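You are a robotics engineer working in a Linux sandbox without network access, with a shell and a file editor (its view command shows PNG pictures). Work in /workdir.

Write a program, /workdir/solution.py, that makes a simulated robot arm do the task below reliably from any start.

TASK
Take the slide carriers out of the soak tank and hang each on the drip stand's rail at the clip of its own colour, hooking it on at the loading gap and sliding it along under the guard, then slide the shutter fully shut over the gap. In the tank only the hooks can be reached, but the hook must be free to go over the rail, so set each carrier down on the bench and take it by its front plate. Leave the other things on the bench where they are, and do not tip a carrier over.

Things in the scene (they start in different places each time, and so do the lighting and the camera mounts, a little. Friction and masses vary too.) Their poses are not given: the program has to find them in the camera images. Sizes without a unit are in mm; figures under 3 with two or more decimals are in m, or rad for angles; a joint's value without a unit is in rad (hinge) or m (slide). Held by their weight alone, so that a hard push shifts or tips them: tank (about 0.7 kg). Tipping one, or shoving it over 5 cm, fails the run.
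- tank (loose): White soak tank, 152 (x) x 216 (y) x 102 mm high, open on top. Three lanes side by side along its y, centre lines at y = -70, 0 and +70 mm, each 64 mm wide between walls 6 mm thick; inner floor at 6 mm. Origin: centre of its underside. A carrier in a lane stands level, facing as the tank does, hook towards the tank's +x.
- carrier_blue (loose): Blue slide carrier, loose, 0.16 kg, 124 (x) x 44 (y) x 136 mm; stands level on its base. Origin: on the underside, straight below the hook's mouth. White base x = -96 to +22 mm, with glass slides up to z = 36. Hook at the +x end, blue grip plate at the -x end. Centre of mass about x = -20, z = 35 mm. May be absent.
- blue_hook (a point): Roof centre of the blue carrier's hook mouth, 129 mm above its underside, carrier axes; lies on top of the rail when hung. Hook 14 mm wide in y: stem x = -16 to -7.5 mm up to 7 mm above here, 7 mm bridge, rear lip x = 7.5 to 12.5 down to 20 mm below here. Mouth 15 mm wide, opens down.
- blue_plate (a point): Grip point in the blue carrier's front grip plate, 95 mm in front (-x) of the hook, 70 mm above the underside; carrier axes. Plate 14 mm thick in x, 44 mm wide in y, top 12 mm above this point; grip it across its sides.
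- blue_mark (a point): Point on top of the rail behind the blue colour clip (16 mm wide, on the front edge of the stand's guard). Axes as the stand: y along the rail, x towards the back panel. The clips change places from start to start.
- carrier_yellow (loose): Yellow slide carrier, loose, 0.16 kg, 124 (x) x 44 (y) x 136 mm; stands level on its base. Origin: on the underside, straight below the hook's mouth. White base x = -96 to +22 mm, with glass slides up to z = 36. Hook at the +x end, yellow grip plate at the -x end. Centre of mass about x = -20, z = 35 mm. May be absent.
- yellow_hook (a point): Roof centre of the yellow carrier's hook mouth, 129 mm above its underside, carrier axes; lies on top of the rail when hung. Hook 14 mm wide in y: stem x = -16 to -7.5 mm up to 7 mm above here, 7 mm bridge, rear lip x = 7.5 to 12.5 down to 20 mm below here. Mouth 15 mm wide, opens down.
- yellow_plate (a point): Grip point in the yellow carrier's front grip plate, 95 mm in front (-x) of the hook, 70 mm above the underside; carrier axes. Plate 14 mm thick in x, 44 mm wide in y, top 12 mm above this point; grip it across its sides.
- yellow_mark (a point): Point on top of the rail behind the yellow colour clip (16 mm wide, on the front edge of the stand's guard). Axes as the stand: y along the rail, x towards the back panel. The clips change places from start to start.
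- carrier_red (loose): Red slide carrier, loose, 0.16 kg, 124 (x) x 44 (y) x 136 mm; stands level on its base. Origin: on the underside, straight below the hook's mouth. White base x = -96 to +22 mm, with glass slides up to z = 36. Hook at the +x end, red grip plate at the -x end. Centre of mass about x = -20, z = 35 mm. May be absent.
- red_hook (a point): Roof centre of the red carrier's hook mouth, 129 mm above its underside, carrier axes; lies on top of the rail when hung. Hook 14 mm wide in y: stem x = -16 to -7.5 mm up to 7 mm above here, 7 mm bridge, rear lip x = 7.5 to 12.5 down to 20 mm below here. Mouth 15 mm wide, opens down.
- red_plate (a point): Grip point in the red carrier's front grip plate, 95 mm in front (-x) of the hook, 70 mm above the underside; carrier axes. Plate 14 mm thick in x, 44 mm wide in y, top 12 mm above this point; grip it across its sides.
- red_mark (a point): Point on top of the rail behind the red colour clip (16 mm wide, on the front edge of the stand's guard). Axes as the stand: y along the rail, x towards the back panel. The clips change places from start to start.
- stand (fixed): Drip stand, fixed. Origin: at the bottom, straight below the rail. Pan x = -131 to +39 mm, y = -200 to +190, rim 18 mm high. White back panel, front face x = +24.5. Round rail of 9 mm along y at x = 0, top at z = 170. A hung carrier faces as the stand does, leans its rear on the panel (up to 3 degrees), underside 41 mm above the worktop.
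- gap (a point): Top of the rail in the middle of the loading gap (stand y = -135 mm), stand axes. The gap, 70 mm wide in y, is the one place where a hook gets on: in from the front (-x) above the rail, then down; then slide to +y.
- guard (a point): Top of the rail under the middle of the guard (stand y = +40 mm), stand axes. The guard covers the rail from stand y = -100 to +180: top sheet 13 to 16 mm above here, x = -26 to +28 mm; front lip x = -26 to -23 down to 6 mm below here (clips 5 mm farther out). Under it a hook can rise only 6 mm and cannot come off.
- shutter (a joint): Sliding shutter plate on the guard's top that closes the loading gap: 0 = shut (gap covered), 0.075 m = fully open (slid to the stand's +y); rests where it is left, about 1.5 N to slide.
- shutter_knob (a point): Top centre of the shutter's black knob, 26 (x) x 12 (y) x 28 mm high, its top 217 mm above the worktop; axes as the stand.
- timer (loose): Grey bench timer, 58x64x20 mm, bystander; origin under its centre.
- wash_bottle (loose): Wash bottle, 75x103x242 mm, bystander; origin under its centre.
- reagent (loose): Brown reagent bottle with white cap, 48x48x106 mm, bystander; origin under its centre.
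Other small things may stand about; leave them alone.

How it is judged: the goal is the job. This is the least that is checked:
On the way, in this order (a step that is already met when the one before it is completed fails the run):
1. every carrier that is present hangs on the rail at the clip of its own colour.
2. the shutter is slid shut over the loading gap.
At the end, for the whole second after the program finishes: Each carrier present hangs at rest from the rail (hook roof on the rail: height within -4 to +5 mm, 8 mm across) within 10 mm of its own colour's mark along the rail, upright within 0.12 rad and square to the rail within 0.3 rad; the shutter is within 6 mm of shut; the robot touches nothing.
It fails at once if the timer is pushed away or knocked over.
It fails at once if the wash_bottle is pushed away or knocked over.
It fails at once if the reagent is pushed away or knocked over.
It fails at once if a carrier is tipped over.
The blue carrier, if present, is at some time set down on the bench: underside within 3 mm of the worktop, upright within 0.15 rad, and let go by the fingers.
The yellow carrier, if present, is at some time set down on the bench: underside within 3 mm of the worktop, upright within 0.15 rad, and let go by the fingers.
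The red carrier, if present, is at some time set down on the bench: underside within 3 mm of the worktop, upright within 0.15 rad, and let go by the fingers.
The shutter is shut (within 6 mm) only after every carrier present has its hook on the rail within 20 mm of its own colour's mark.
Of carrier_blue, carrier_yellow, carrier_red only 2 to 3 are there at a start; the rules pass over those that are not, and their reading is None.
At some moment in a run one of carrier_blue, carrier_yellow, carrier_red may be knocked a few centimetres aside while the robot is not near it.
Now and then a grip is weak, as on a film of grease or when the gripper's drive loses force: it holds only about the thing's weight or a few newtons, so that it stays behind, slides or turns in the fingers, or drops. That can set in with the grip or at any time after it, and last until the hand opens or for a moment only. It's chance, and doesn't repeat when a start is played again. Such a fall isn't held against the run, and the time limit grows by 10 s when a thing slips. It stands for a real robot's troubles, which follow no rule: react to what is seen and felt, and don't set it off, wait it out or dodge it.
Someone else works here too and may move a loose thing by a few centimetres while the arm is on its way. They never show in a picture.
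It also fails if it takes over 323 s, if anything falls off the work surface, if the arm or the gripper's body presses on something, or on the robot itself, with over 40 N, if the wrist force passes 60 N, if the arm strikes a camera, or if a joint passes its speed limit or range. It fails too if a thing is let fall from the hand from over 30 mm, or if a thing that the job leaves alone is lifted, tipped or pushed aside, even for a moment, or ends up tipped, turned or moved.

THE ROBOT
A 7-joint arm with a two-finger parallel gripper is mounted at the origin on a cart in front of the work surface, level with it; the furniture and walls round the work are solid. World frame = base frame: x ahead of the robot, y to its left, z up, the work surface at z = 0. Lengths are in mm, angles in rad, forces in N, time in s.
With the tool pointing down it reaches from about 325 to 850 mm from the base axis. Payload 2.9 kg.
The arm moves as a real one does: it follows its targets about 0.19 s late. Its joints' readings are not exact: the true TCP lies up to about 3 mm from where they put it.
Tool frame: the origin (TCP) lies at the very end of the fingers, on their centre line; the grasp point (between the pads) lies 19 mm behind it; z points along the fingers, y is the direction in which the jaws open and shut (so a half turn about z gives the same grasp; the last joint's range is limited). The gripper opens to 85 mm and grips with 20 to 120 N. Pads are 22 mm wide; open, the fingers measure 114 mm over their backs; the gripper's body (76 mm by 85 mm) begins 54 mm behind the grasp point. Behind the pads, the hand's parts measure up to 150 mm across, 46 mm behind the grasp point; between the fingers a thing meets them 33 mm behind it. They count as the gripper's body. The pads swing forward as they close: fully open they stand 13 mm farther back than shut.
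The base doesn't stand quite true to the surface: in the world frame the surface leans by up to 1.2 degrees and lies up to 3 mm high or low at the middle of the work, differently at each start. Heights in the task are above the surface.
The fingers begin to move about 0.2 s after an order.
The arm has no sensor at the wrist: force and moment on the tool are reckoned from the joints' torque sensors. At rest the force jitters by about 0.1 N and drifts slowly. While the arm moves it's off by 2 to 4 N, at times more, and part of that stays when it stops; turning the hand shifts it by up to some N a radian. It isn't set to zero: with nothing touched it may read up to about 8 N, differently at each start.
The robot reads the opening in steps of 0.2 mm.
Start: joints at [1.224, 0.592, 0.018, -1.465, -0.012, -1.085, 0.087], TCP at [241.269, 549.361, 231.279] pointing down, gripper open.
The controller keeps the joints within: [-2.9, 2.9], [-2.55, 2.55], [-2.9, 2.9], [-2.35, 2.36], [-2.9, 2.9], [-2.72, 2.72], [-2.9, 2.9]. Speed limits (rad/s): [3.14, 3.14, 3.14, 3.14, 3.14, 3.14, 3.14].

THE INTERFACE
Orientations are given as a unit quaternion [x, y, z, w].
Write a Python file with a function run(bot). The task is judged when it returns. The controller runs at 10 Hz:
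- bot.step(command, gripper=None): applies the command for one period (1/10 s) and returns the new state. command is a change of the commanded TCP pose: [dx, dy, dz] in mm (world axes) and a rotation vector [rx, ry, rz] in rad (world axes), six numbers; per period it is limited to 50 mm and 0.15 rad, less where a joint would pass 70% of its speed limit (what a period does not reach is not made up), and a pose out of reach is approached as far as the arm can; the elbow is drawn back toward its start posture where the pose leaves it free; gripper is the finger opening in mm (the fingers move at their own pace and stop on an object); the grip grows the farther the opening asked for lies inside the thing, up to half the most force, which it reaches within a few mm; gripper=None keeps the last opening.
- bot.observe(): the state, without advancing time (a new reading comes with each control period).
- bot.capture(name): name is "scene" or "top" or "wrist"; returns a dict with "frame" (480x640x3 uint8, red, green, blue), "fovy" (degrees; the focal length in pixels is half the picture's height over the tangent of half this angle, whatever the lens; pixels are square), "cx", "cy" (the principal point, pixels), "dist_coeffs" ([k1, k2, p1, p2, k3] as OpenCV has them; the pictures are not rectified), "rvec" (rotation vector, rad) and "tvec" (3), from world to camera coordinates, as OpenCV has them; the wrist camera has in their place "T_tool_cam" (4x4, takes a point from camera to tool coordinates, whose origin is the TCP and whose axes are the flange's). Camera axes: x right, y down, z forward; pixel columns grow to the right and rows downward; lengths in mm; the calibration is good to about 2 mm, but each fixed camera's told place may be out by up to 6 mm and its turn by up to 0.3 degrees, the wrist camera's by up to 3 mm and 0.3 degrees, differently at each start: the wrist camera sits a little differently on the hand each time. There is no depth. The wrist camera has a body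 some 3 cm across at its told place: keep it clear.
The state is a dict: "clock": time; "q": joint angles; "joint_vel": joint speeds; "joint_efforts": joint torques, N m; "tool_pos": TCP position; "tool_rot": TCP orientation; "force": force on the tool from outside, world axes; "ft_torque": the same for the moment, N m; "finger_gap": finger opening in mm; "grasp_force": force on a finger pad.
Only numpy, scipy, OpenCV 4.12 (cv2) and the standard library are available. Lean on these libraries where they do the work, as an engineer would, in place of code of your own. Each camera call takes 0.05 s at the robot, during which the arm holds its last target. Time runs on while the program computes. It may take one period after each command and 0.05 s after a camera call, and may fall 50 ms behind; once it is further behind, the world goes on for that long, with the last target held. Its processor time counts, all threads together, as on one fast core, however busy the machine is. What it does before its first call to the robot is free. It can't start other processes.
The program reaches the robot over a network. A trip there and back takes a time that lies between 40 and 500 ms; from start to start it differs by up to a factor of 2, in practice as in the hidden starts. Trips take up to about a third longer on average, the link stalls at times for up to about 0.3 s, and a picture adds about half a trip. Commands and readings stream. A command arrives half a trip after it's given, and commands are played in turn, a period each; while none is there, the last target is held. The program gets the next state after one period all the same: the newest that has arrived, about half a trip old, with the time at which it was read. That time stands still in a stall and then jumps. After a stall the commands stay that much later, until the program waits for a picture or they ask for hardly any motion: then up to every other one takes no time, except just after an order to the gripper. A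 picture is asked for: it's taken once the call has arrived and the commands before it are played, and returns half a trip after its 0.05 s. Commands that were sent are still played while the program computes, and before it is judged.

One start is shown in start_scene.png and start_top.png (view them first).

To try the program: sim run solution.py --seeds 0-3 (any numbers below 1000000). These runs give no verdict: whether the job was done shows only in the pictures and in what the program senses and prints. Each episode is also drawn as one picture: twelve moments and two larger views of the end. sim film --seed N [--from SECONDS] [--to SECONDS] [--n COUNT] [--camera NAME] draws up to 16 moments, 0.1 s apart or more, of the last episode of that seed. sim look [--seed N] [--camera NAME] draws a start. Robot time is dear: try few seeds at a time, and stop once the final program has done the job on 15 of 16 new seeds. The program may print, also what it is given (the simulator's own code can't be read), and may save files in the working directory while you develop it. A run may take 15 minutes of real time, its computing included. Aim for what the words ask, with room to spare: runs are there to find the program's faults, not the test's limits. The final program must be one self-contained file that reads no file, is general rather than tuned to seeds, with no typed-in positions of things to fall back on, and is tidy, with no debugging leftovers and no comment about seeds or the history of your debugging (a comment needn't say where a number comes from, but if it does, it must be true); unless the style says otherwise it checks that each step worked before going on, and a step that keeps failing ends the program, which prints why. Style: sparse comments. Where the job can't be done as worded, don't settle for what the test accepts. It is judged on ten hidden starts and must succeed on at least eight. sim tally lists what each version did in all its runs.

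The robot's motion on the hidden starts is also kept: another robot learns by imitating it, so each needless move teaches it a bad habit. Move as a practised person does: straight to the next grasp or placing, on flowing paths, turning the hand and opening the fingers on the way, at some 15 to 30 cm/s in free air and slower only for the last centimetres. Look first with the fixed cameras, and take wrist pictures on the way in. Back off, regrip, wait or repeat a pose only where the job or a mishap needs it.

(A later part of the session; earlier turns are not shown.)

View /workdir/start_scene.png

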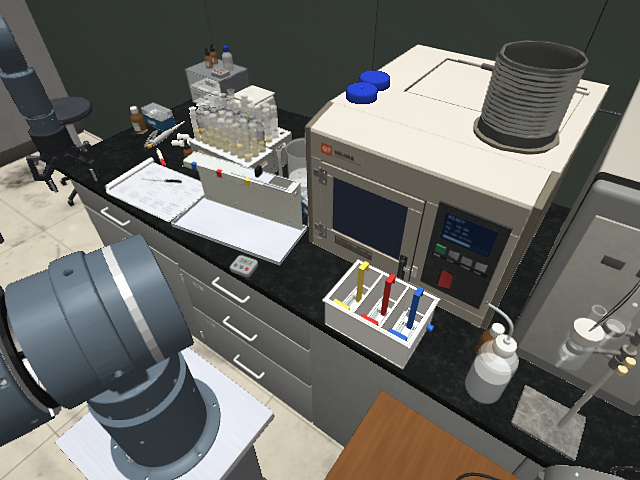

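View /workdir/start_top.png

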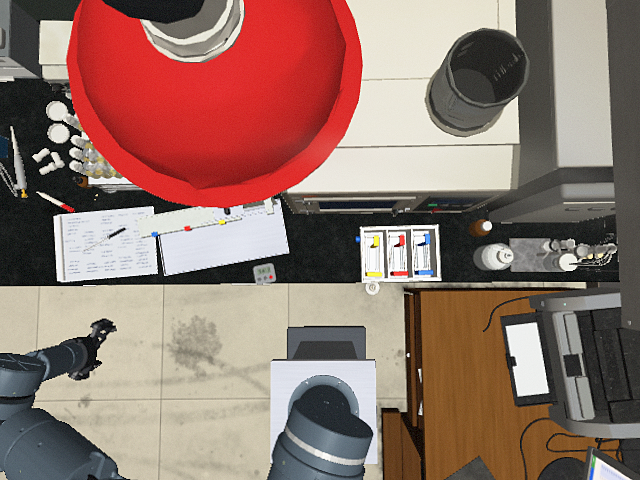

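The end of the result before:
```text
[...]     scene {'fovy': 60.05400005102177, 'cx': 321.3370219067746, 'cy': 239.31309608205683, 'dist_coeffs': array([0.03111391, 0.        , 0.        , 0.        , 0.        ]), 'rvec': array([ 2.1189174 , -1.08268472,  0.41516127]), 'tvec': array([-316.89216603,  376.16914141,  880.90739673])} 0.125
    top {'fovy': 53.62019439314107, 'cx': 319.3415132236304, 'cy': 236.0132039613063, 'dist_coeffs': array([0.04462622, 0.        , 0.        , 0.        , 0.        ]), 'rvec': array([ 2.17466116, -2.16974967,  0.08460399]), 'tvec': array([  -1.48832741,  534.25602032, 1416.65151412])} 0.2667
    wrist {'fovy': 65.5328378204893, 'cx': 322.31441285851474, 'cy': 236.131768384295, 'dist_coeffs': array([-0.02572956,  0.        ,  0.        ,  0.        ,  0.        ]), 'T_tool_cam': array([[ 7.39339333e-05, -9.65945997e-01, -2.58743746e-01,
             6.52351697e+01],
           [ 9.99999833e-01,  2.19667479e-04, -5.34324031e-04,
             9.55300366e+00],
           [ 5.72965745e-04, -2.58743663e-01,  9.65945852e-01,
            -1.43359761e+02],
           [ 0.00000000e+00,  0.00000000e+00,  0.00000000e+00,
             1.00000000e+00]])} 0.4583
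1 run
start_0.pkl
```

```bash
cd /workdir; cat > ut.py <<'E'
import numpy as np, cv2, pickle
from scipy.spatial.transform import Rotation as Rot
np.set_printoptions(precision=2,suppress=True,linewidth=150)
class Cam:
    def __init__(s,c,st=None):
        f=240/np.tan(np.radians(c['fovy'])/2)
        s.K=np.array([[f,0,c['cx']],[0,f,c['cy']],[0,0,1]]); s.d=np.array(c['dist_coeffs'],float); s.img=c['frame']
        if 'rvec' in c:
            s.R=cv2.Rodrigues(np.array(c['rvec'],float))[0]; s.t=np.array(c['tvec'],float)
        else:
            T=np.eye(4);T[:3,:3]=Rot.from_quat(st['tool_rot']).as_matrix();T[:3,3]=st['tool_pos']
            T=np.linalg.inv(T@c['T_tool_cam']); s.R=T[:3,:3]; s.t=T[:3,3]
        s.C=-s.R.T@s.t
    def proj(s,P):
        P=np.array(P,float).reshape(-1,3)
        return cv2.projectPoints(P,cv2.Rodrigues(s.R)[0],s.t,s.K,s.d)[0].reshape(-1,2)
    def ray(s,uv):
        n=cv2.undistortPoints(np.array(uv,float).reshape(-1,1,2),s.K,s.d).reshape(-1,2)
        d=np.c_[n,np.ones(len(n))]@s.R
        return d/np.linalg.norm(d,axis=1)[:,None]
    def onz(s,uv,z):
        d=s.ray(uv); return s.C+d*((z-s.C[2])/d[:,2])[:,None]
def tri(cs,uvs):
    A=0;b=0
    for c,uv in zip(cs,uvs):
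        d=c.ray(uv)[0];M=np.eye(3)-np.outer(d,d);A=A+M;b=b+M@c.C
    return np.linalg.solve(A,b)
def save(n,img): cv2.imwrite(n,img[...,::-1])
def crop(img,x0,y0,x1,y1,k): return cv2.resize(img[y0:y1,x0:x1],None,fx=k,fy=k,interpolation=cv2.INTER_CUBIC)
E
python3 -c "
from ut import *
o=pickle.load(open('d/start_0.pkl','rb'))
S=Cam(o['scene']);T=Cam(o['top']);print(S.C,T.C)
save('a.png',crop(S.img,150,120,530,420,4)); save('b.png',crop(T.img,120,160,540,320,4))
"
```

View /workdir/a.png

View /workdir/b.png

```text
[ -89.48 -499.25  872.16] [ 408.67  -14.08 1457.78]
```

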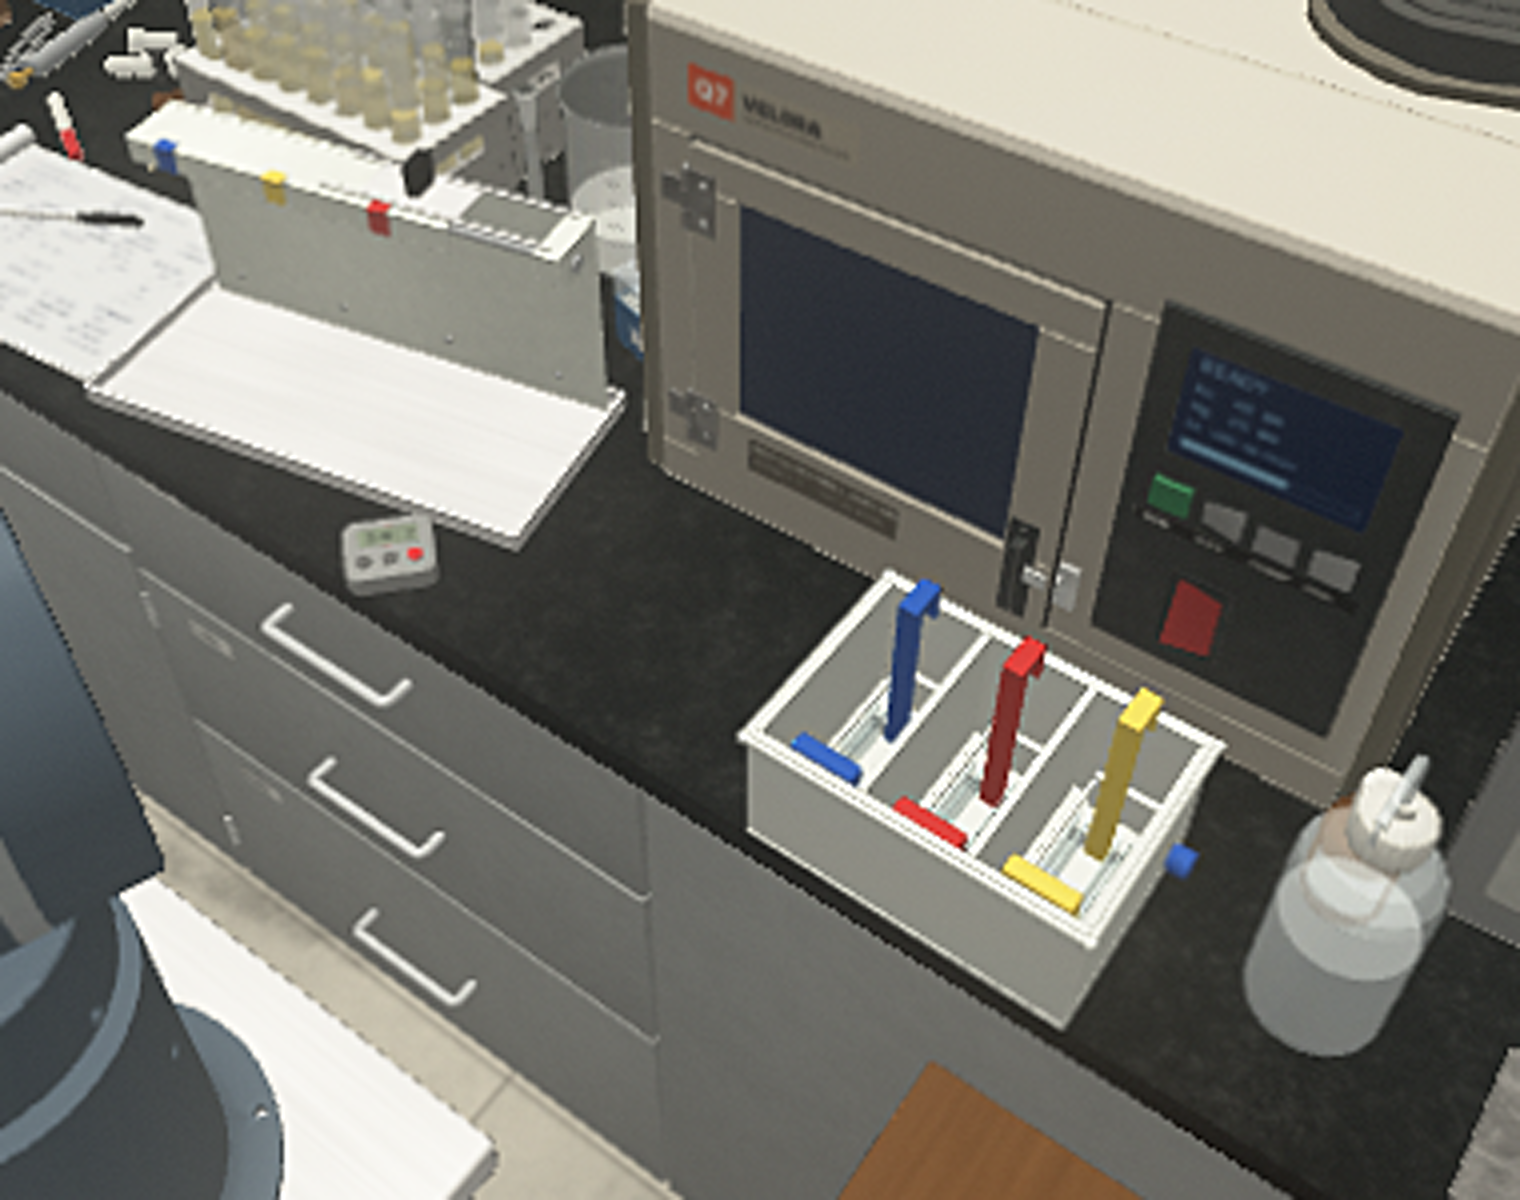

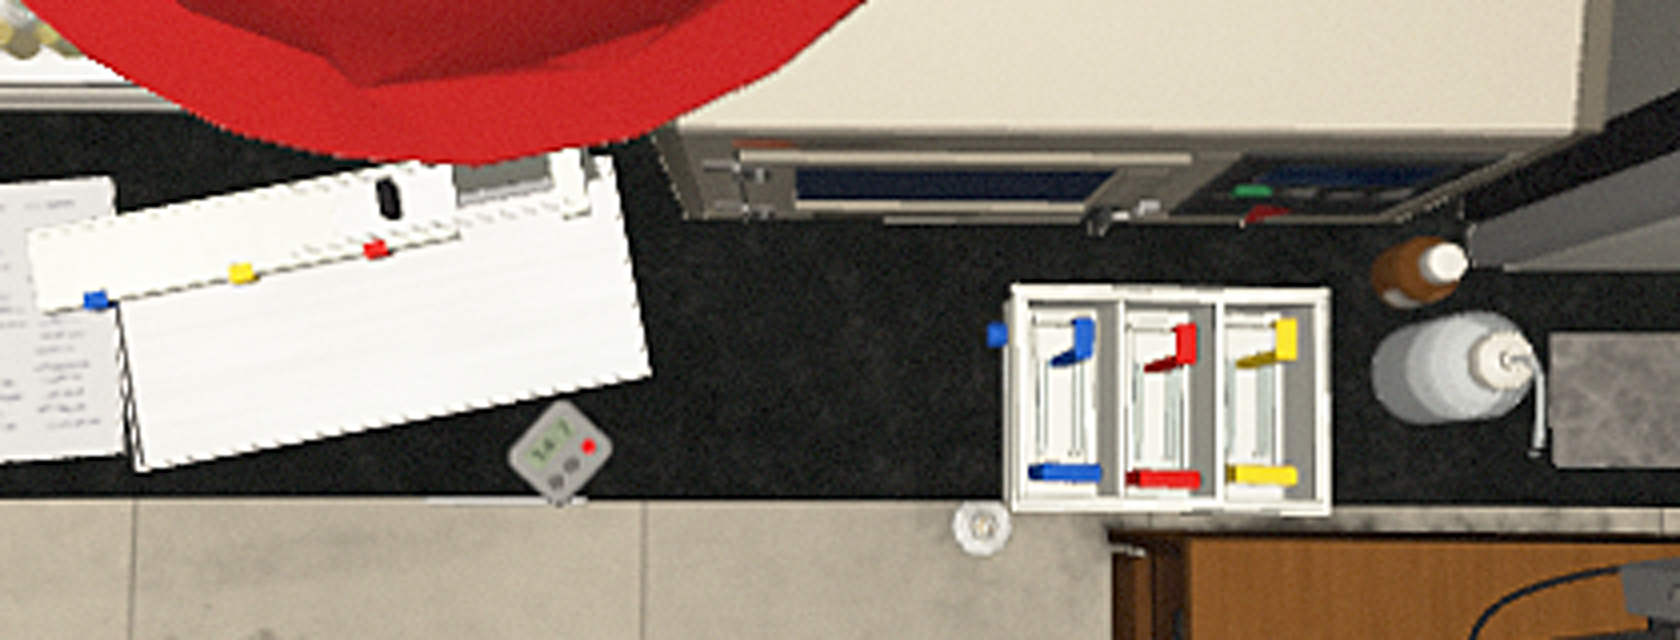

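```bash
cd /workdir; python3 -c "
from ut import *
o=pickle.load(open('d/start_0.pkl','rb'))
S=Cam(o['scene']);T=Cam(o['top'])
a=lambda x,y:(150+(x+.5)/4-.5,120+(y+.5)/4-.5); b=lambda x,y:(120+(x+.5)/4-.5,160+(y+.5)/4-.5)
for n,p,q in [('bluehook',(920,596),(1084,338)),('redhook',(1025,657),(1186,343)),('yelhook',(1141,708),(1287,340)),('blueplate',(826,754),(1067,471)),('yelplate',(1043,880),(1263,474)),('clipb',(165,150),(95,300)),('clipy',(274,180),(241,273)),('clipr',(379,210),(375,249)),('knob',(418,160),(387,197)),('pan fr',(518,540),(650,375)),('pan fl',(88,388),(140,468)),('oven bl',(652,462),(688,218)),('oven tl',(655,10),(680,122)),('timer',(390,545),(560,450)),('tank fl',(742,735),(1008,512)),('tank br',(1224,744),(1330,290)),('wash',(1397,795),(1502,358)),('handle',(1020,530),(1098,222))]:
  print(n,tri([S,T],[a(*p),b(*q)]))
print('edge',T.onz([b(300,497),b(900,499)],0),S.onz([a(300,565),a(700,812)],0))
print('oven',T.onz([b(700,219),b(1400,221)],0),S.onz([a(652,462),a(1335,805)],0))
print(T.onz([b(982,527)],0),T.onz([b(982,527)],-800))
"
```

```bash
cd /workdir; for s in 1 2 3 4 5 6 7 8; do sim look --seed $s --camera top; done; python3 -c "
import cv2,numpy as np
ims=[cv2.imread(f'pics/look_{i}.png')[170:310,100:540] for i in range(6,14)]
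ims=[cv2.resize(i,None,fx=2,fy=2,interpolation=cv2.INTER_CUBIC) for i in ims]
cv2.imwrite('a.png',np.vstack([np.hstack(ims[i:i+2]) for i in range(0,8,2)]))"
```

View /workdir/a.png

```text
bluehook [ 501.66 -199.15  137.74]
redhook [ 498.59 -270.25  134.29]
yelhook [ 500.82 -339.62  136.64]
blueplate [ 409.99 -194.32   81.02]
yelplate [ 408.6  -335.16   79.53]
clipb [520.6  469.14 192.49]
clipy [539.44 372.66 191.85]
clipr [556.29 283.58 190.69]
knob [587.4  269.17 220.82]
pan fr [481.4  113.05  16.2 ]
pan fl [409.21 495.24  23.7 ]
oven bl [602.14  85.12  13.85]
oven tl [607.26  64.14 388.47]
timer [423.38 180.95  20.58]
tank fl [ 382.18 -151.78   96.27]
tank br [ 539.22 -380.38   94.  ]
wash [ 486.72 -471.79  180.97]
handle [ 586.54 -214.67  129.86]
edge [[388.99 380.13   0.  ]
 [388.33 -77.59   0.  ]] [[ 382.57  238.52    0.  ]
 [ 378.77 -123.41    0.  ]]
oven [[ 603.38   76.62    0.  ]
 [ 602.31 -461.34    0.  ]] [[ 613.15   94.7     0.  ]
 [ 609.71 -438.15    0.  ]]
[[ 367.36 -139.9     0.  ]] [[ 344.7  -208.95 -800.  ]]
```

```text
picture: /workdir/pics/look_6.png
picture: /workdir/pics/look_7.png
picture: /workdir/pics/look_8.png
picture: /workdir/pics/look_9.png
picture: /workdir/pics/look_10.png
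picture: /workdir/pics/look_11.png
picture: /workdir/pics/look_12.png
picture: /workdir/pics/look_13.png
```

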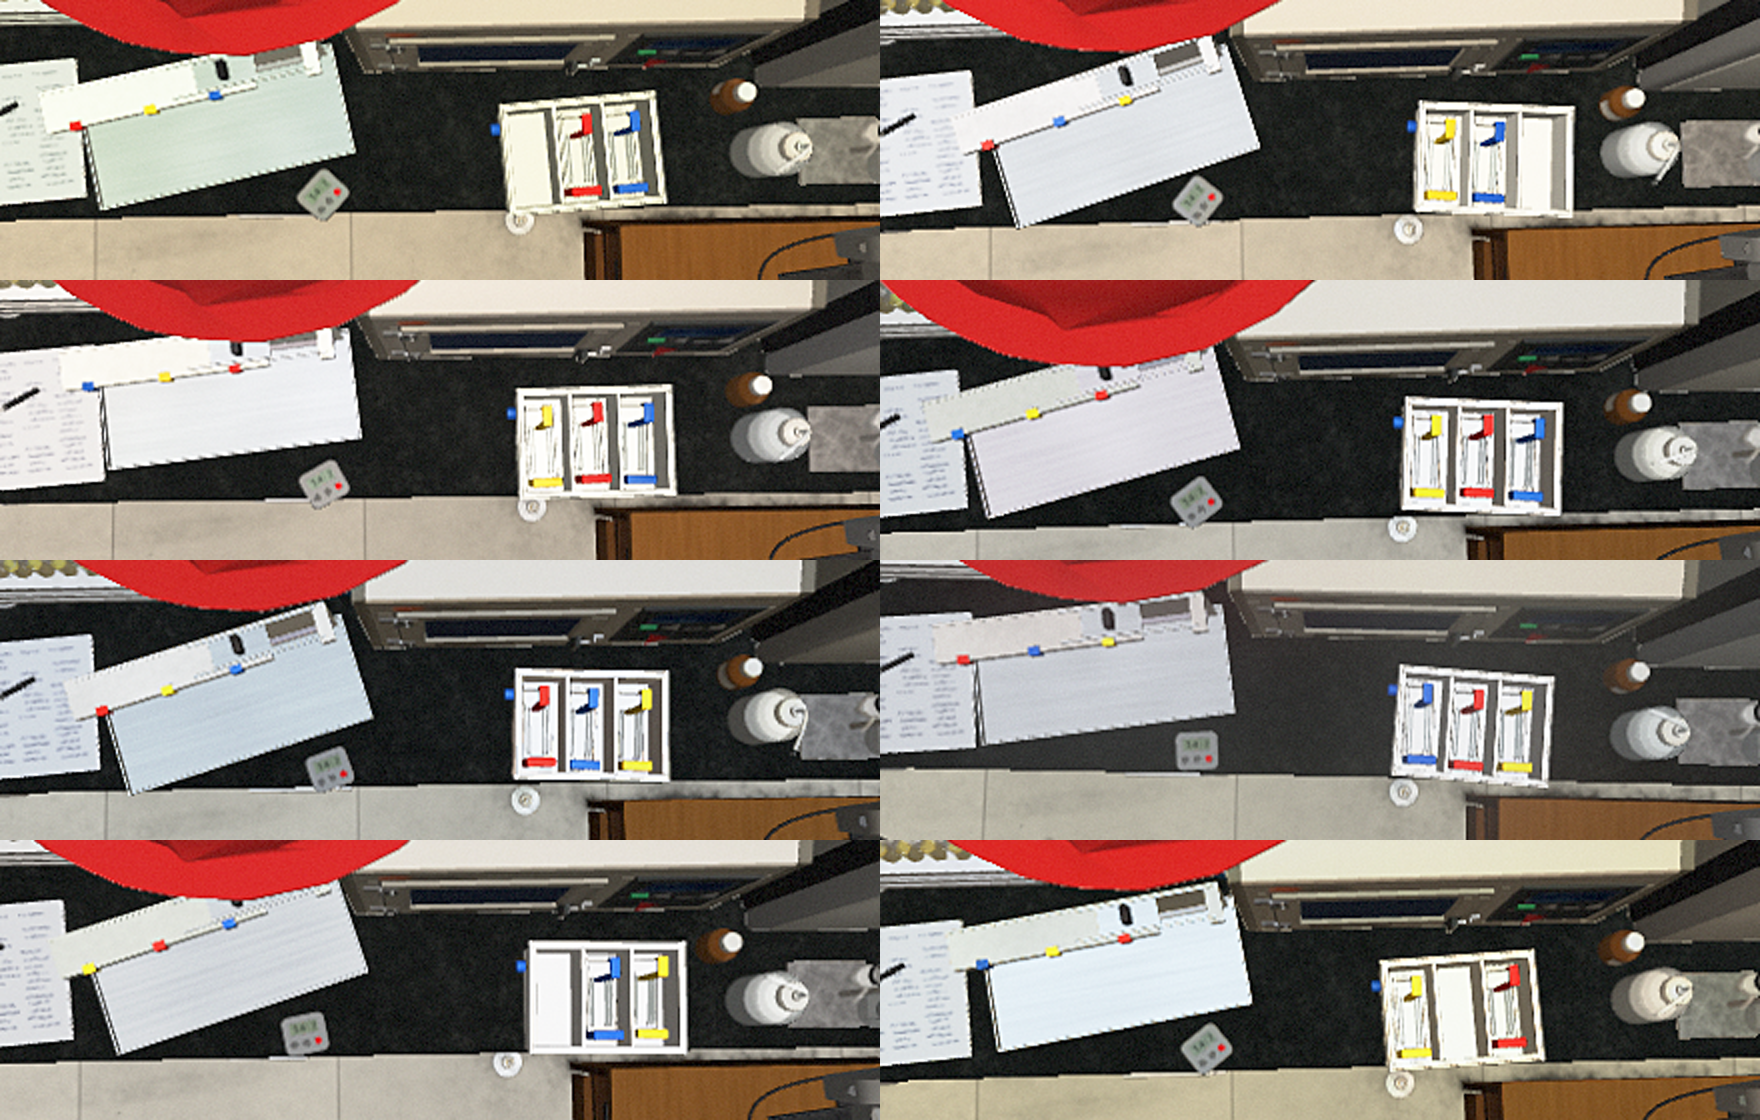

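```bash
cd /workdir; cat > probe1.py <<'E'
import numpy as np, pickle, cv2
from scipy.spatial.transform import Rotation as Rot
def ori(yaw,tilt):
    return Rot.from_euler('z',yaw,degrees=True)*Rot.from_euler('y',-tilt,degrees=True)*Rot.from_euler('x',180,degrees=True)
def run(bot):
    s=bot.observe(); log=[]; pics=[]
    cur=[s['tool_pos'].copy(),Rot.from_quat(s['tool_rot'])]
    def step(p,r,g=None):
        s=bot.step(np.r_[p-cur[0],(r*cur[1].inv()).as_rotvec()],g); cur[:]=p,r
        log.append((p,r.as_quat(),s)); return s
    def go(p,yaw,tilt,g=None,v=170):
        p=np.array(p,float); r=ori(yaw,tilt); p0,r0=cur; w=(r*r0.inv()).as_rotvec()
        n=int(max(6,np.linalg.norm(p-p0)/v*10,np.linalg.norm(w)/0.05))
        for i in range(1,n+1):
            u=i/n;u=u*u*(3-2*u); step(p0+(p-p0)*u,Rot.from_rotvec(w*u)*r0,g)
        for i in range(7): s=step(p,r)
        c=bot.capture('wrist'); s=bot.observe(); pics.append((c,s))
        print(p,s['tool_pos'].round(2),np.degrees((Rot.from_quat(s['tool_rot'])*r.inv()).as_rotvec()).round(2),s['q'].round(2),s['force'].round(1),s['finger_gap'])
    fx={n:bot.capture(n) for n in('scene','top')}
    go((400,400,270),11,25)
    go((450,430,190),11,35,60)
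    go((470,310,130),11,55,44)
    go((470,200,130),11,50)
    go((460,190,130),11,30)
    fx2={n:bot.capture(n) for n in('scene','top')}
    go((500,200,260),11,25,14)
    go((550,280,270),-15,20,0)
    go((470,-30,200),0,25,40)
    go((470,-200,230),0,25)
    go((480,-200,175),0,25)
    fx3={n:bot.capture(n) for n in('scene','top')}
    go((480,-270,190),20,20)
    pickle.dump(dict(log=log,pics=pics,fx=[fx,fx2,fx3]),open('/workdir/d/p1.pkl','wb'))
E
sim run probe1.py --seeds 0-0; python3 -c "
from ut import *
o=pickle.load(open('d/p1.pkl','rb'))
im=[c['frame'] for c,s in o['pics']]+[o['fx'][1]['scene']['frame']]
save('a.png',np.vstack([np.hstack(im[i:i+3]) for i in (0,3)]));save('b.png',np.vstack([np.hstack(im[i:i+3]) for i in (6,9)]))"
```

View /workdir/a.png

View /workdir/b.png

```text
seed 0: ran (22.43 s)
  peaks (forces smoothed over 0.04 s; joint_speed as a share of its limit): {'wrist_N': 2.64, 'joint_speed': 0.5}
  printed:
    [400. 400. 270.] [400.72 400.95 274.82] [-0.17 -0.6   0.05] [ 1.47  0.53 -0.54 -1.81 -0.12 -0.57  0.94] [ 6.9 -0.9 -1.7] 85.44
    [450. 430. 190.] [450.71 428.14 194.99] [-0.04 -0.45 -0.17] [ 1.53  0.85 -0.66 -1.86 -0.1  -0.17  1.05] [ 5.8  0.1 -0.7] 60.096000000000004
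    [470. 310. 130.] [471.87 310.95 136.92] [ 0.17 -0.62 -0.06] [ 1.57  1.23 -0.68 -2.2   0.45  0.64  0.82] [ 4.8  0.4 -0.3] 43.968
    [470. 200. 130.] [484.88 219.11 137.05] [-0.83 -0.26 -0.99] [ 1.18  0.93 -0.45 -2.35  0.39  0.76  0.46] [ 5.8 -0.3  1. ] 43.968
    [460. 190. 130.] [474.4  208.62 136.5 ] [-1.2  -0.22 -0.63] [ 1.01  0.66 -0.43 -2.17  0.2   0.1   0.33] [ 4.9 -1.9 -1.2] 43.968
    [500. 200. 260.] [515.77 219.82 268.35] [-1.04 -0.38 -0.59] [ 0.98  0.45 -0.49 -1.87  0.06 -0.46  0.35] [ 5.3 -1.1 -3. ] 14.016
    [550. 280. 270.] [566.65 300.84 278.38] [-1.14  0.08 -0.43] [ 0.99  0.68 -0.44 -1.45 -0.03 -0.86  0.94] [ 7.3 -3.5 -3. ] 0.0
    [470. -30. 200.] [484.19 -11.62 207.05] [-1.1  -0.11 -0.69] [ 0.36  0.32 -0.27 -2.21  0.05 -0.19  0.08] [ 6.3 -1.8 -2.2] 39.936
    [ 470. -200.  230.] [ 484.84 -181.72  237.58] [-1.13 -0.12 -0.71] [-0.36  0.25 -0.01 -2.07  0.33 -0.43 -0.63] [ 6.4 -3.  -2.5] 39.936
    [ 480. -200.  175.] [ 492.95 -181.66  181.28] [-1.09  0.02 -0.78] [-0.38  0.36  0.01 -2.1   0.44 -0.3  -0.75] [ 7.8 -2.2 -1.2] 39.936
    [ 480. -270.  190.] [ 493.87 -253.16  197.47] [-1.22 -0.44 -0.53] [-0.65  0.42  0.11 -1.87  0.36 -0.65 -1.16] [ 6.9  0.7 -3. ] 39.936
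seed 0 drawn, picture: /workdir/pics/film_2_0.png
1 run
```

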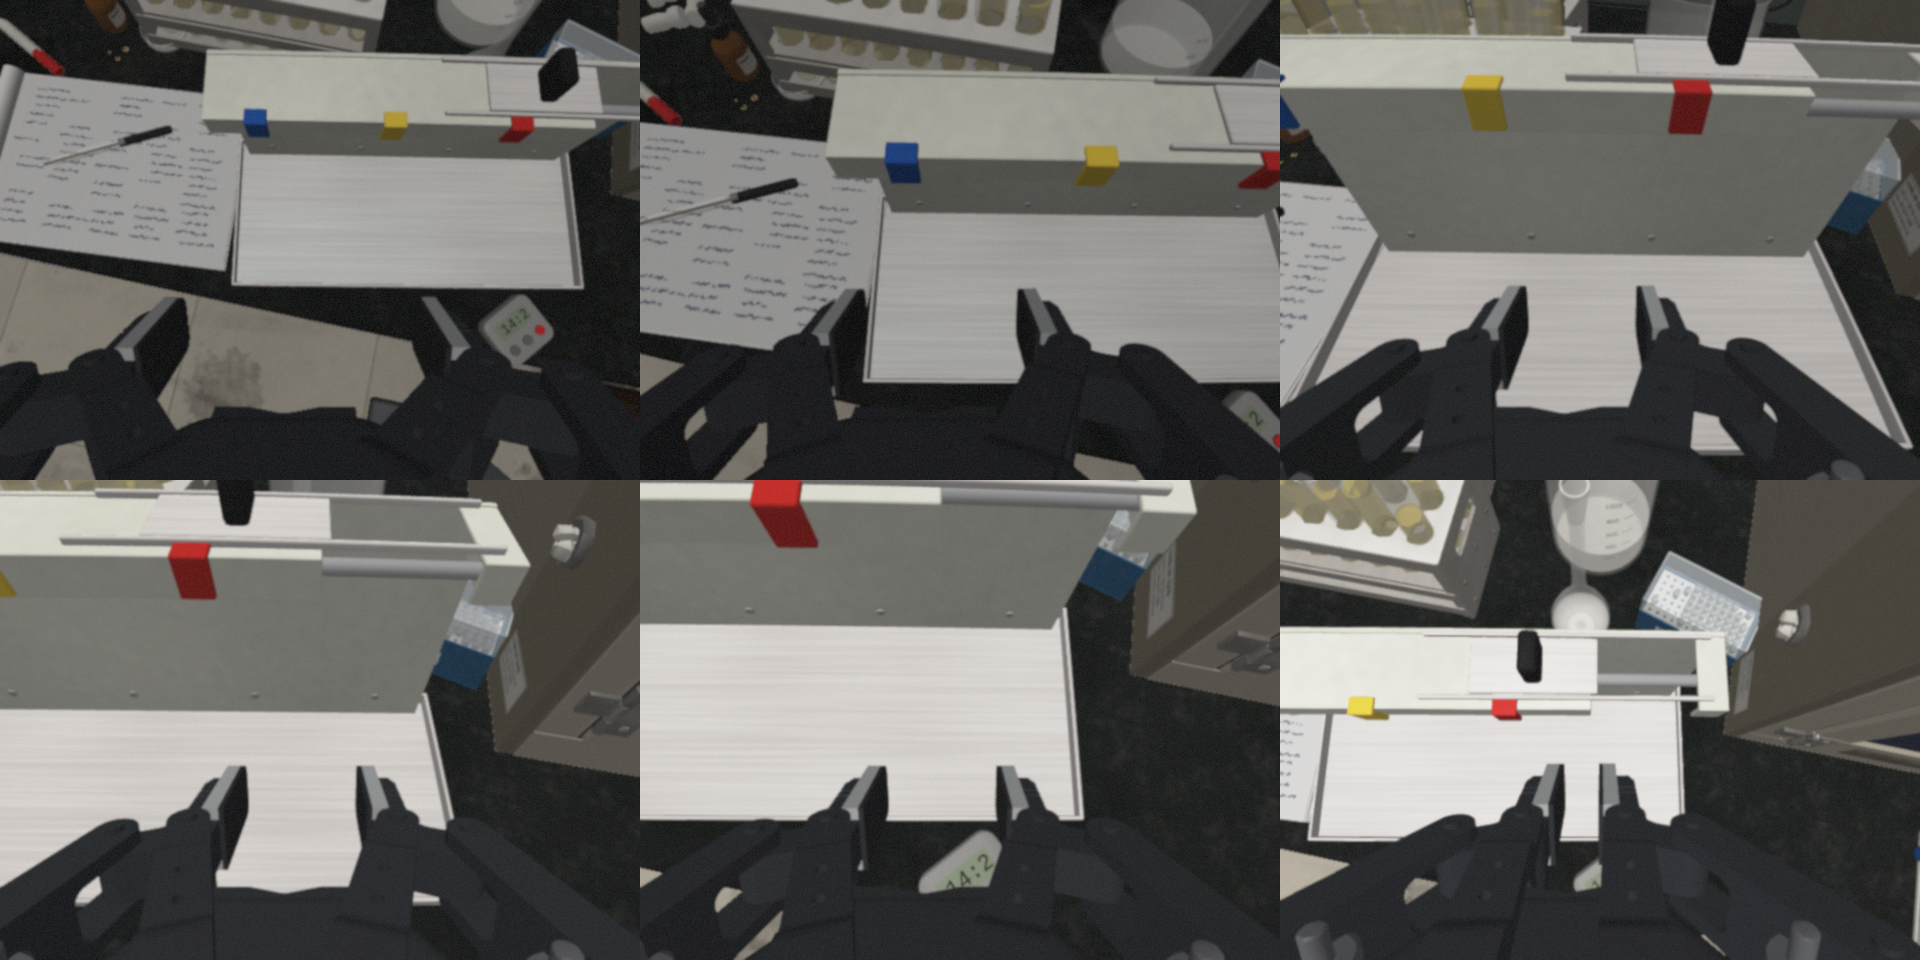

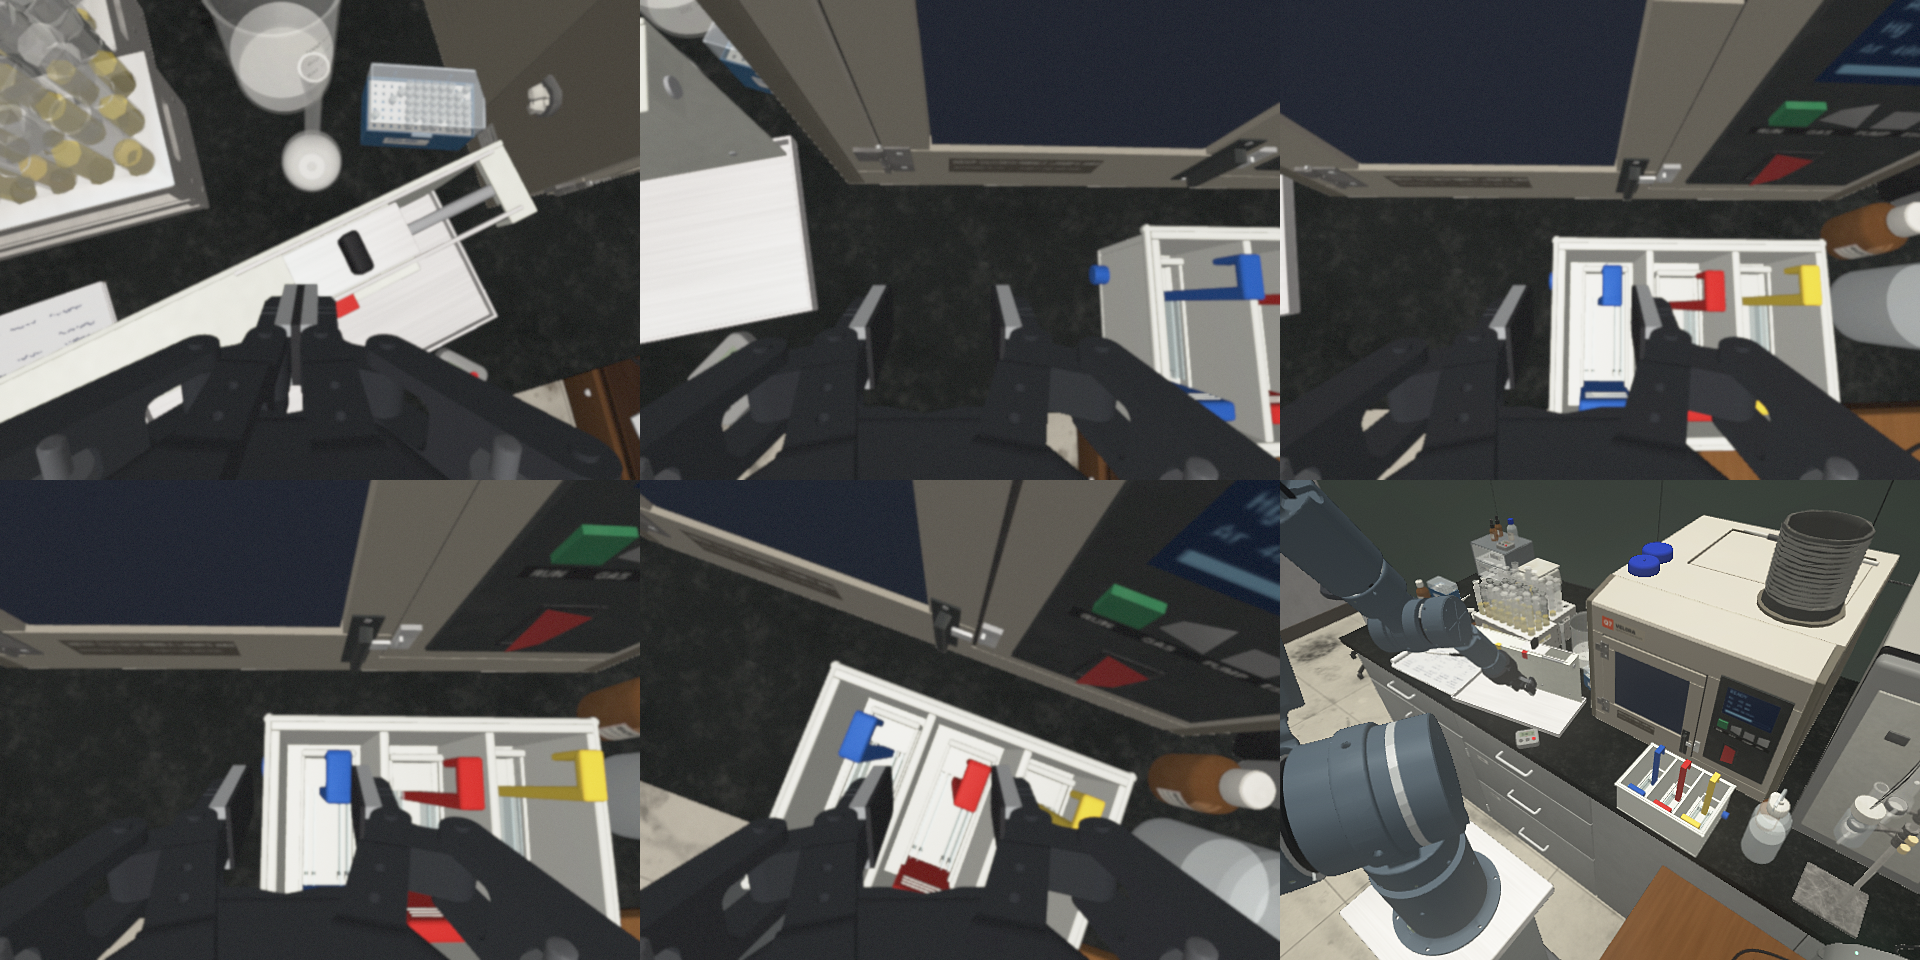

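```bash
cd /workdir; cat > kin.py <<'E'
from ut import *
from scipy.optimize import least_squares
o=pickle.load(open('d/p1.pkl','rb')); L=o['log']
Q=np.array([s['q'] for _,_,s in L]);P=np.array([s['tool_pos'] for _,_,s in L]);R=Rot.from_quat([s['tool_rot'] for _,_,s in L])
import itertools
def fk(q,x,sg):
    r=Rot.identity(len(q));p=np.zeros((len(q),3))
    for i,a in enumerate('zyzyzyz'):
        p=p+r.apply(x[3*i:3*i+3]); r=r*Rot.from_euler(a,sg[i]*q[:,i])
    return p+r.apply(x[21:24]),r
best=[]
for sg in itertools.product([1,-1],repeat=7):
    p,r=fk(Q,np.zeros(24),sg); d=r.inv()*R; best.append(((d*d.mean().inv()).magnitude().mean(),sg,d.mean().as_rotvec()))
best.sort(key=lambda t:t[0]);print(best[:2]); sg=best[0][1]
f=least_squares(lambda x:np.r_[(fk(Q,x,sg)[0]-P).ravel(),1e-4*x],np.zeros(24));print(f.x.reshape(-1,3),np.abs(f.fun).max())
for i,(p,r,s) in enumerate(L[:75]): print(i,round(s['clock'],2),p,s['tool_pos']-p,s['force'],s['ft_torque'],s['finger_gap'])
E
python3 kin.py
```

```text
[(np.float64(3.268588318557531e-16), (1, 1, 1, -1, 1, -1, 1), array([-0.  ,  0.  , -3.14])), (np.float64(0.3025465922169529), (1, -1, 1, 1, 1, 1, 1), array([ 1.45,  0.05, -2.79]))]
[[  0.     0.   185.62]
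 [  0.    63.3  185.63]
 [ -0.    63.29 237.76]
 [  0.   -49.66 237.76]
 [  0.   -49.67 186.82]
 [ -0.   -37.01 186.83]
 [  0.   -37.01 179.54]
 [ -0.    -0.   179.54]] 0.023776000454264663
0 0.38 [240.68 547.8  225.37] [-0.94  1.   -0.19] [ 2.08  2.41 -4.59] [ 0.27 -0.52 -0.15] 85.44
1 0.48 [243.71 544.99 226.22] [-4.14  3.88 -1.08] [ 1.92  2.38 -4.72] [ 0.26 -0.52 -0.15] 85.44
2 0.58 [248.51 540.54 227.57] [-8.76  8.26 -2.38] [ 1.71  2.66 -4.89] [ 0.28 -0.5  -0.15] 85.44
3 0.68 [254.86 534.64 229.35] [-11.55  14.05  -1.96] [ 0.28  3.63 -5.73] [ 0.34 -0.31 -0.12] 85.44
4 0.79 [262.57 527.49 231.5 ] [-11.91  17.03   0.2 ] [ 1.41  4.78 -5.44] [ 0.58 -0.39 -0.19] 85.44
5 0.88 [271.42 519.28 233.98] [-16.84  19.8    0.48] [ 1.54  3.74 -4.74] [ 0.46 -0.4  -0.19] 85.44
6 0.98 [281.2  510.21 236.72] [-22.28  24.47  -0.05] [ 1.87  4.51 -5.01] [ 0.51 -0.46 -0.2 ] 85.44
7 1.09 [291.72 500.46 239.67] [-25.61  27.14  -1.22] [ 1.99  4.07 -4.77] [ 0.42 -0.4  -0.18] 85.44
8 1.19 [302.75 490.22 242.76] [-28.45  29.35  -1.97] [ 2.45  4.37 -4.83] [ 0.46 -0.44 -0.19] 85.44
9 1.29 [314.09 479.7  245.94] [-30.91  31.31  -2.36] [ 2.38  3.29 -3.75] [ 0.3  -0.36 -0.16] 85.44
10 1.39 [325.54 469.08 249.14] [-33.1   32.67  -2.77] [ 2.77  4.12 -4.87] [ 0.33 -0.38 -0.17] 85.44
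11 1.49 [336.88 458.56 252.32] [-33.59  33.12  -2.78] [ 3.42  3.61 -4.36] [ 0.24 -0.4  -0.18] 85.44
12 1.58 [347.91 448.32 255.41] [-34.24  33.8   -2.85] [ 3.36  3.53 -3.84] [ 0.23 -0.35 -0.16] 85.44
13 1.68 [358.42 438.57 258.35] [-33.41  33.03  -2.55] [ 3.88  3.53 -4.13] [ 0.21 -0.37 -0.18] 85.44
14 1.79 [368.21 429.5  261.09] [-31.02  30.79  -1.86] [ 4.45  3.01 -4.25] [ 0.09 -0.39 -0.21] 85.44
15 1.89 [377.05 421.29 263.57] [-29.03  28.89  -1.06] [ 5.07  2.59 -4.26] [ 0.04 -0.38 -0.22] 85.44
16 1.99 [384.76 414.14 265.73] [-26.28  26.76   1.45] [ 5.53  2.5  -4.16] [-0.01 -0.39 -0.26] 85.44
17 2.09 [391.12 408.24 267.51] [-22.91  24.17   4.88] [ 4.64  1.9  -4.45] [-0.12 -0.18 -0.21] 85.44
18 2.19 [395.91 403.79 268.86] [-18.8   20.76   7.37] [ 5.15  1.57 -3.55] [-0.11 -0.25 -0.26] 85.44
19 2.29 [398.94 400.98 269.7 ] [-14.44  16.51   8.28] [ 4.02  1.77 -2.98] [-0.05 -0.05 -0.15] 85.44
20 2.39 [400. 400. 270.] [-9.34 11.64  9.29] [ 4.38  0.84 -3.62] [-0.2  -0.04 -0.22] 85.44
21 2.48 [400. 400. 270.] [-4.82  7.5  10.35] [ 4.69  0.44 -3.24] [-0.25 -0.09 -0.27] 85.44
22 2.59 [400. 400. 270.] [-1.09  3.9   9.54] [ 5.4   0.35 -2.37] [-0.19 -0.23 -0.31] 85.44
23 2.69 [400. 400. 270.] [0.24 2.19 7.66] [ 5.58  0.17 -2.07] [-0.19 -0.29 -0.34] 85.44
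24 2.79 [400. 400. 270.] [0.82 1.49 6.79] [ 5.56  0.29 -2.05] [-0.18 -0.3  -0.33] 85.44
25 2.89 [400. 400. 270.] [1.38 0.86 6.95] [ 5.58  0.03 -1.98] [-0.2  -0.28 -0.34] 85.44
26 2.99 [400. 400. 270.] [1.7  0.23 6.88] [ 5.65  0.4  -2.25] [-0.17 -0.28 -0.32] 85.44
27 3.09 [400. 400. 270.] [ 2.04 -0.43  6.9 ] [ 6.3   0.28 -2.25] [-0.18 -0.34 -0.35] 85.44
28 3.39 [403.7  402.22 264.07] [-2.58 -1.79 10.2 ] [ 6.58 -0.8  -1.63] [-0.31 -0.46 -0.46] 85.44
29 3.48 [412.96 407.78 249.26] [-11.38  -7.5   24.91] [ 6.06 -0.87 -1.65] [-0.29 -0.38 -0.43] 85.44
30 3.59 [425. 415. 230.] [-20.46 -10.18  44.41] [ 5.15 -1.95 -1.  ] [-0.5  -0.25 -0.48] 82.944
31 3.69 [437.04 422.22 210.74] [-24.84 -12.71  55.45] [ 4.77 -1.67 -0.49] [-0.39 -0.2  -0.43] 69.69600000000001
32 3.79 [446.3  427.78 195.93] [-23.74 -13.05  54.2 ] [ 5.23 -1.86  0.  ] [-0.39 -0.26 -0.49] 60.096000000000004
33 3.89 [450. 430. 190.] [-16.98  -9.13  39.79] [ 5.36 -1.53 -0.28] [-0.32 -0.26 -0.5 ] 60.096000000000004
34 3.99 [450. 430. 190.] [-7.71 -3.96 21.11] [ 4.66 -0.45 -0.14] [-0.17 -0.15 -0.36] 60.096000000000004
35 4.09 [450. 430. 190.] [-2.08 -0.9   8.56] [ 5.03  0.23 -0.65] [-0.08 -0.14 -0.31] 60.096000000000004
36 4.19 [450. 430. 190.] [0.49 0.03 4.51] [ 4.82 -0.14 -0.67] [-0.12 -0.09 -0.33] 60.096000000000004
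37 4.29 [450. 430. 190.] [1.89 0.34 6.69] [ 5.34 -0.46 -1.28] [-0.28 -0.04 -0.4 ] 60.096000000000004
38 4.39 [450. 430. 190.] [1.88 0.56 8.03] [ 5.28 -0.58 -2.18] [-0.36  0.06 -0.42] 60.096000000000004
39 4.49 [450. 430. 190.] [1.33 0.16 7.38] [ 5.76 -0.36 -1.66] [-0.28 -0.07 -0.43] 60.096000000000004
40 4.59 [450. 430. 190.] [ 0.95 -0.61  6.2 ] [ 5.91 -0.17 -1.06] [-0.21 -0.15 -0.41] 60.096000000000004
41 4.86 [451.11 423.35 186.68] [-0.31  4.7   8.22] [ 5.48 -0.6  -1.06] [-0.22 -0.11 -0.4 ] 60.096000000000004
42 4.96 [453.97 406.21 178.1 ] [-2.53 23.01 17.77] [ 4.99 -0.53 -1.71] [-0.31  0.03 -0.4 ] 60.096000000000004
43 5.05 [457.87 382.77 166.38] [-3.44 49.98 32.04] [ 5.77  0.64 -0.35] [-0.3  -0.03 -0.4 ] 59.52
44 5.15 [462.13 357.23 153.62] [-5.46 68.81 40.6 ] [4.88 1.28 0.96] [-0.03 -0.11 -0.28] 45.696
45 5.26 [466.03 333.79 141.9 ] [-7.23 72.94 38.77] [5.09 0.03 1.75] [-0.08 -0.15 -0.38] 43.968
46 5.36 [468.89 316.65 133.32] [-7.54 68.05 31.23] [4.75 0.71 0.84] [-0.02  0.01 -0.28] 43.968
47 5.45 [470. 310. 130.] [-5.53 53.08 20.67] [ 3.63 -0.16 -0.61] [-0.1   0.2  -0.35] 43.968
48 5.56 [470. 310. 130.] [-0.14 29.6  13.78] [ 4.81 -1.51  1.17] [-0.16  0.15 -0.4 ] 43.968
49 5.66 [470. 310. 130.] [ 0.64 18.21  7.51] [ 3.92 -0.63  0.23] [-0.12  0.29 -0.32] 43.968
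50 5.76 [470. 310. 130.] [ 1.86 12.85  6.8 ] [ 3.92 -0.18  0.16] [-0.12  0.34 -0.3 ] 43.968
51 5.85 [470. 310. 130.] [2.42 9.85 5.98] [4.32 0.56 0.35] [-0.06  0.3  -0.25] 43.968
52 5.96 [470. 310. 130.] [2.01 5.06 5.  ] [ 4.8  -0.3   0.55] [-0.13  0.26 -0.38] 43.968
53 6.06 [470. 310. 130.] [2.05 3.24 6.27] [4.67 0.2  0.04] [-0.15  0.36 -0.31] 43.968
54 6.16 [470. 310. 130.] [2.09 2.49 7.06] [ 4.62  0.48 -0.54] [-0.17  0.44 -0.28] 43.968
55 6.42 [470.   301.85 130.  ] [1.79 8.52 6.95] [ 4.93  0.46 -0.14] [-0.12  0.34 -0.3 ] 43.968
56 6.53 [470.   281.48 130.  ] [ 1.54 28.71  6.08] [4.83 0.21 0.23] [-0.13  0.28 -0.36] 43.968
57 6.62 [470. 255. 130.] [ 1.83 50.36  5.64] [4.3  1.97 0.32] [-0.01  0.31 -0.16] 43.968
58 6.72 [470.   228.52 130.  ] [ 2.29 61.33  5.81] [ 4.79  2.3  -0.07] [ 0.    0.34 -0.1 ] 43.968
59 6.83 [470.   208.15 130.  ] [ 2.49 58.4   4.32] [3.74 1.26 0.58] [-0.01  0.33 -0.11] 43.968
60 6.92 [470. 200. 130.] [ 4.48 41.99  1.59] [ 3.77 -0.25 -0.25] [-0.05  0.32 -0.19] 43.968
61 7.02 [470. 200. 130.] [ 9.94 30.07  7.53] [ 3.45 -0.5  -0.62] [-0.21  0.5  -0.25] 43.968
62 7.12 [470. 200. 130.] [16.18 22.94 13.6 ] [3.46 0.14 0.36] [-0.11  0.4  -0.17] 43.968
63 7.22 [470. 200. 130.] [17.98 20.38 14.17] [3.66 0.34 0.34] [-0.07  0.35 -0.16] 43.968
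64 7.33 [470. 200. 130.] [16.54 19.72 10.34] [ 4.77 -0.68  0.71] [-0.12  0.13 -0.41] 43.968
65 7.42 [470. 200. 130.] [15.66 19.72  8.71] [ 5.07 -0.73  1.27] [-0.13  0.04 -0.46] 43.968
66 7.53 [470. 200. 130.] [15.2  19.63  7.88] [ 5.57 -0.84  1.3 ] [-0.12 -0.02 -0.5 ] 43.968
67 7.62 [470. 200. 130.] [14.97 19.46  7.41] [ 5.7  -0.62  1.12] [-0.11 -0.01 -0.48] 43.968
68 7.89 [469.26 199.26 130.  ] [15.61 19.69  6.92] [ 5.86 -0.38  1.12] [-0.08 -0.03 -0.44] 43.968
69 7.99 [467.41 197.41 130.  ] [16.57 21.47  6.17] [ 6.2  -0.47  1.31] [-0.1  -0.09 -0.49] 43.968
70 8.09 [465. 195. 130.] [13.88 22.11  1.58] [6.27 0.42 0.69] [-0.02 -0.13 -0.43] 43.968
71 8.18 [462.59 192.59 130.  ] [12.69 22.39 -1.52] [6.46 0.05 0.33] [-0.06 -0.17 -0.45] 43.968
72 8.29 [460.74 190.74 130.  ] [12.7  23.24 -1.55] [ 6.3  -0.24  0.05] [-0.12 -0.17 -0.45] 43.968
73 8.38 [460. 190. 130.] [12.41 22.75  0.51] [ 5.45  0.23 -1.25] [-0.19 -0.02 -0.37] 43.968
74 8.49 [460. 190. 130.] [12.95 16.98  5.14] [ 6.37 -0.7  -1.17] [-0.24 -0.15 -0.39] 43.968
```

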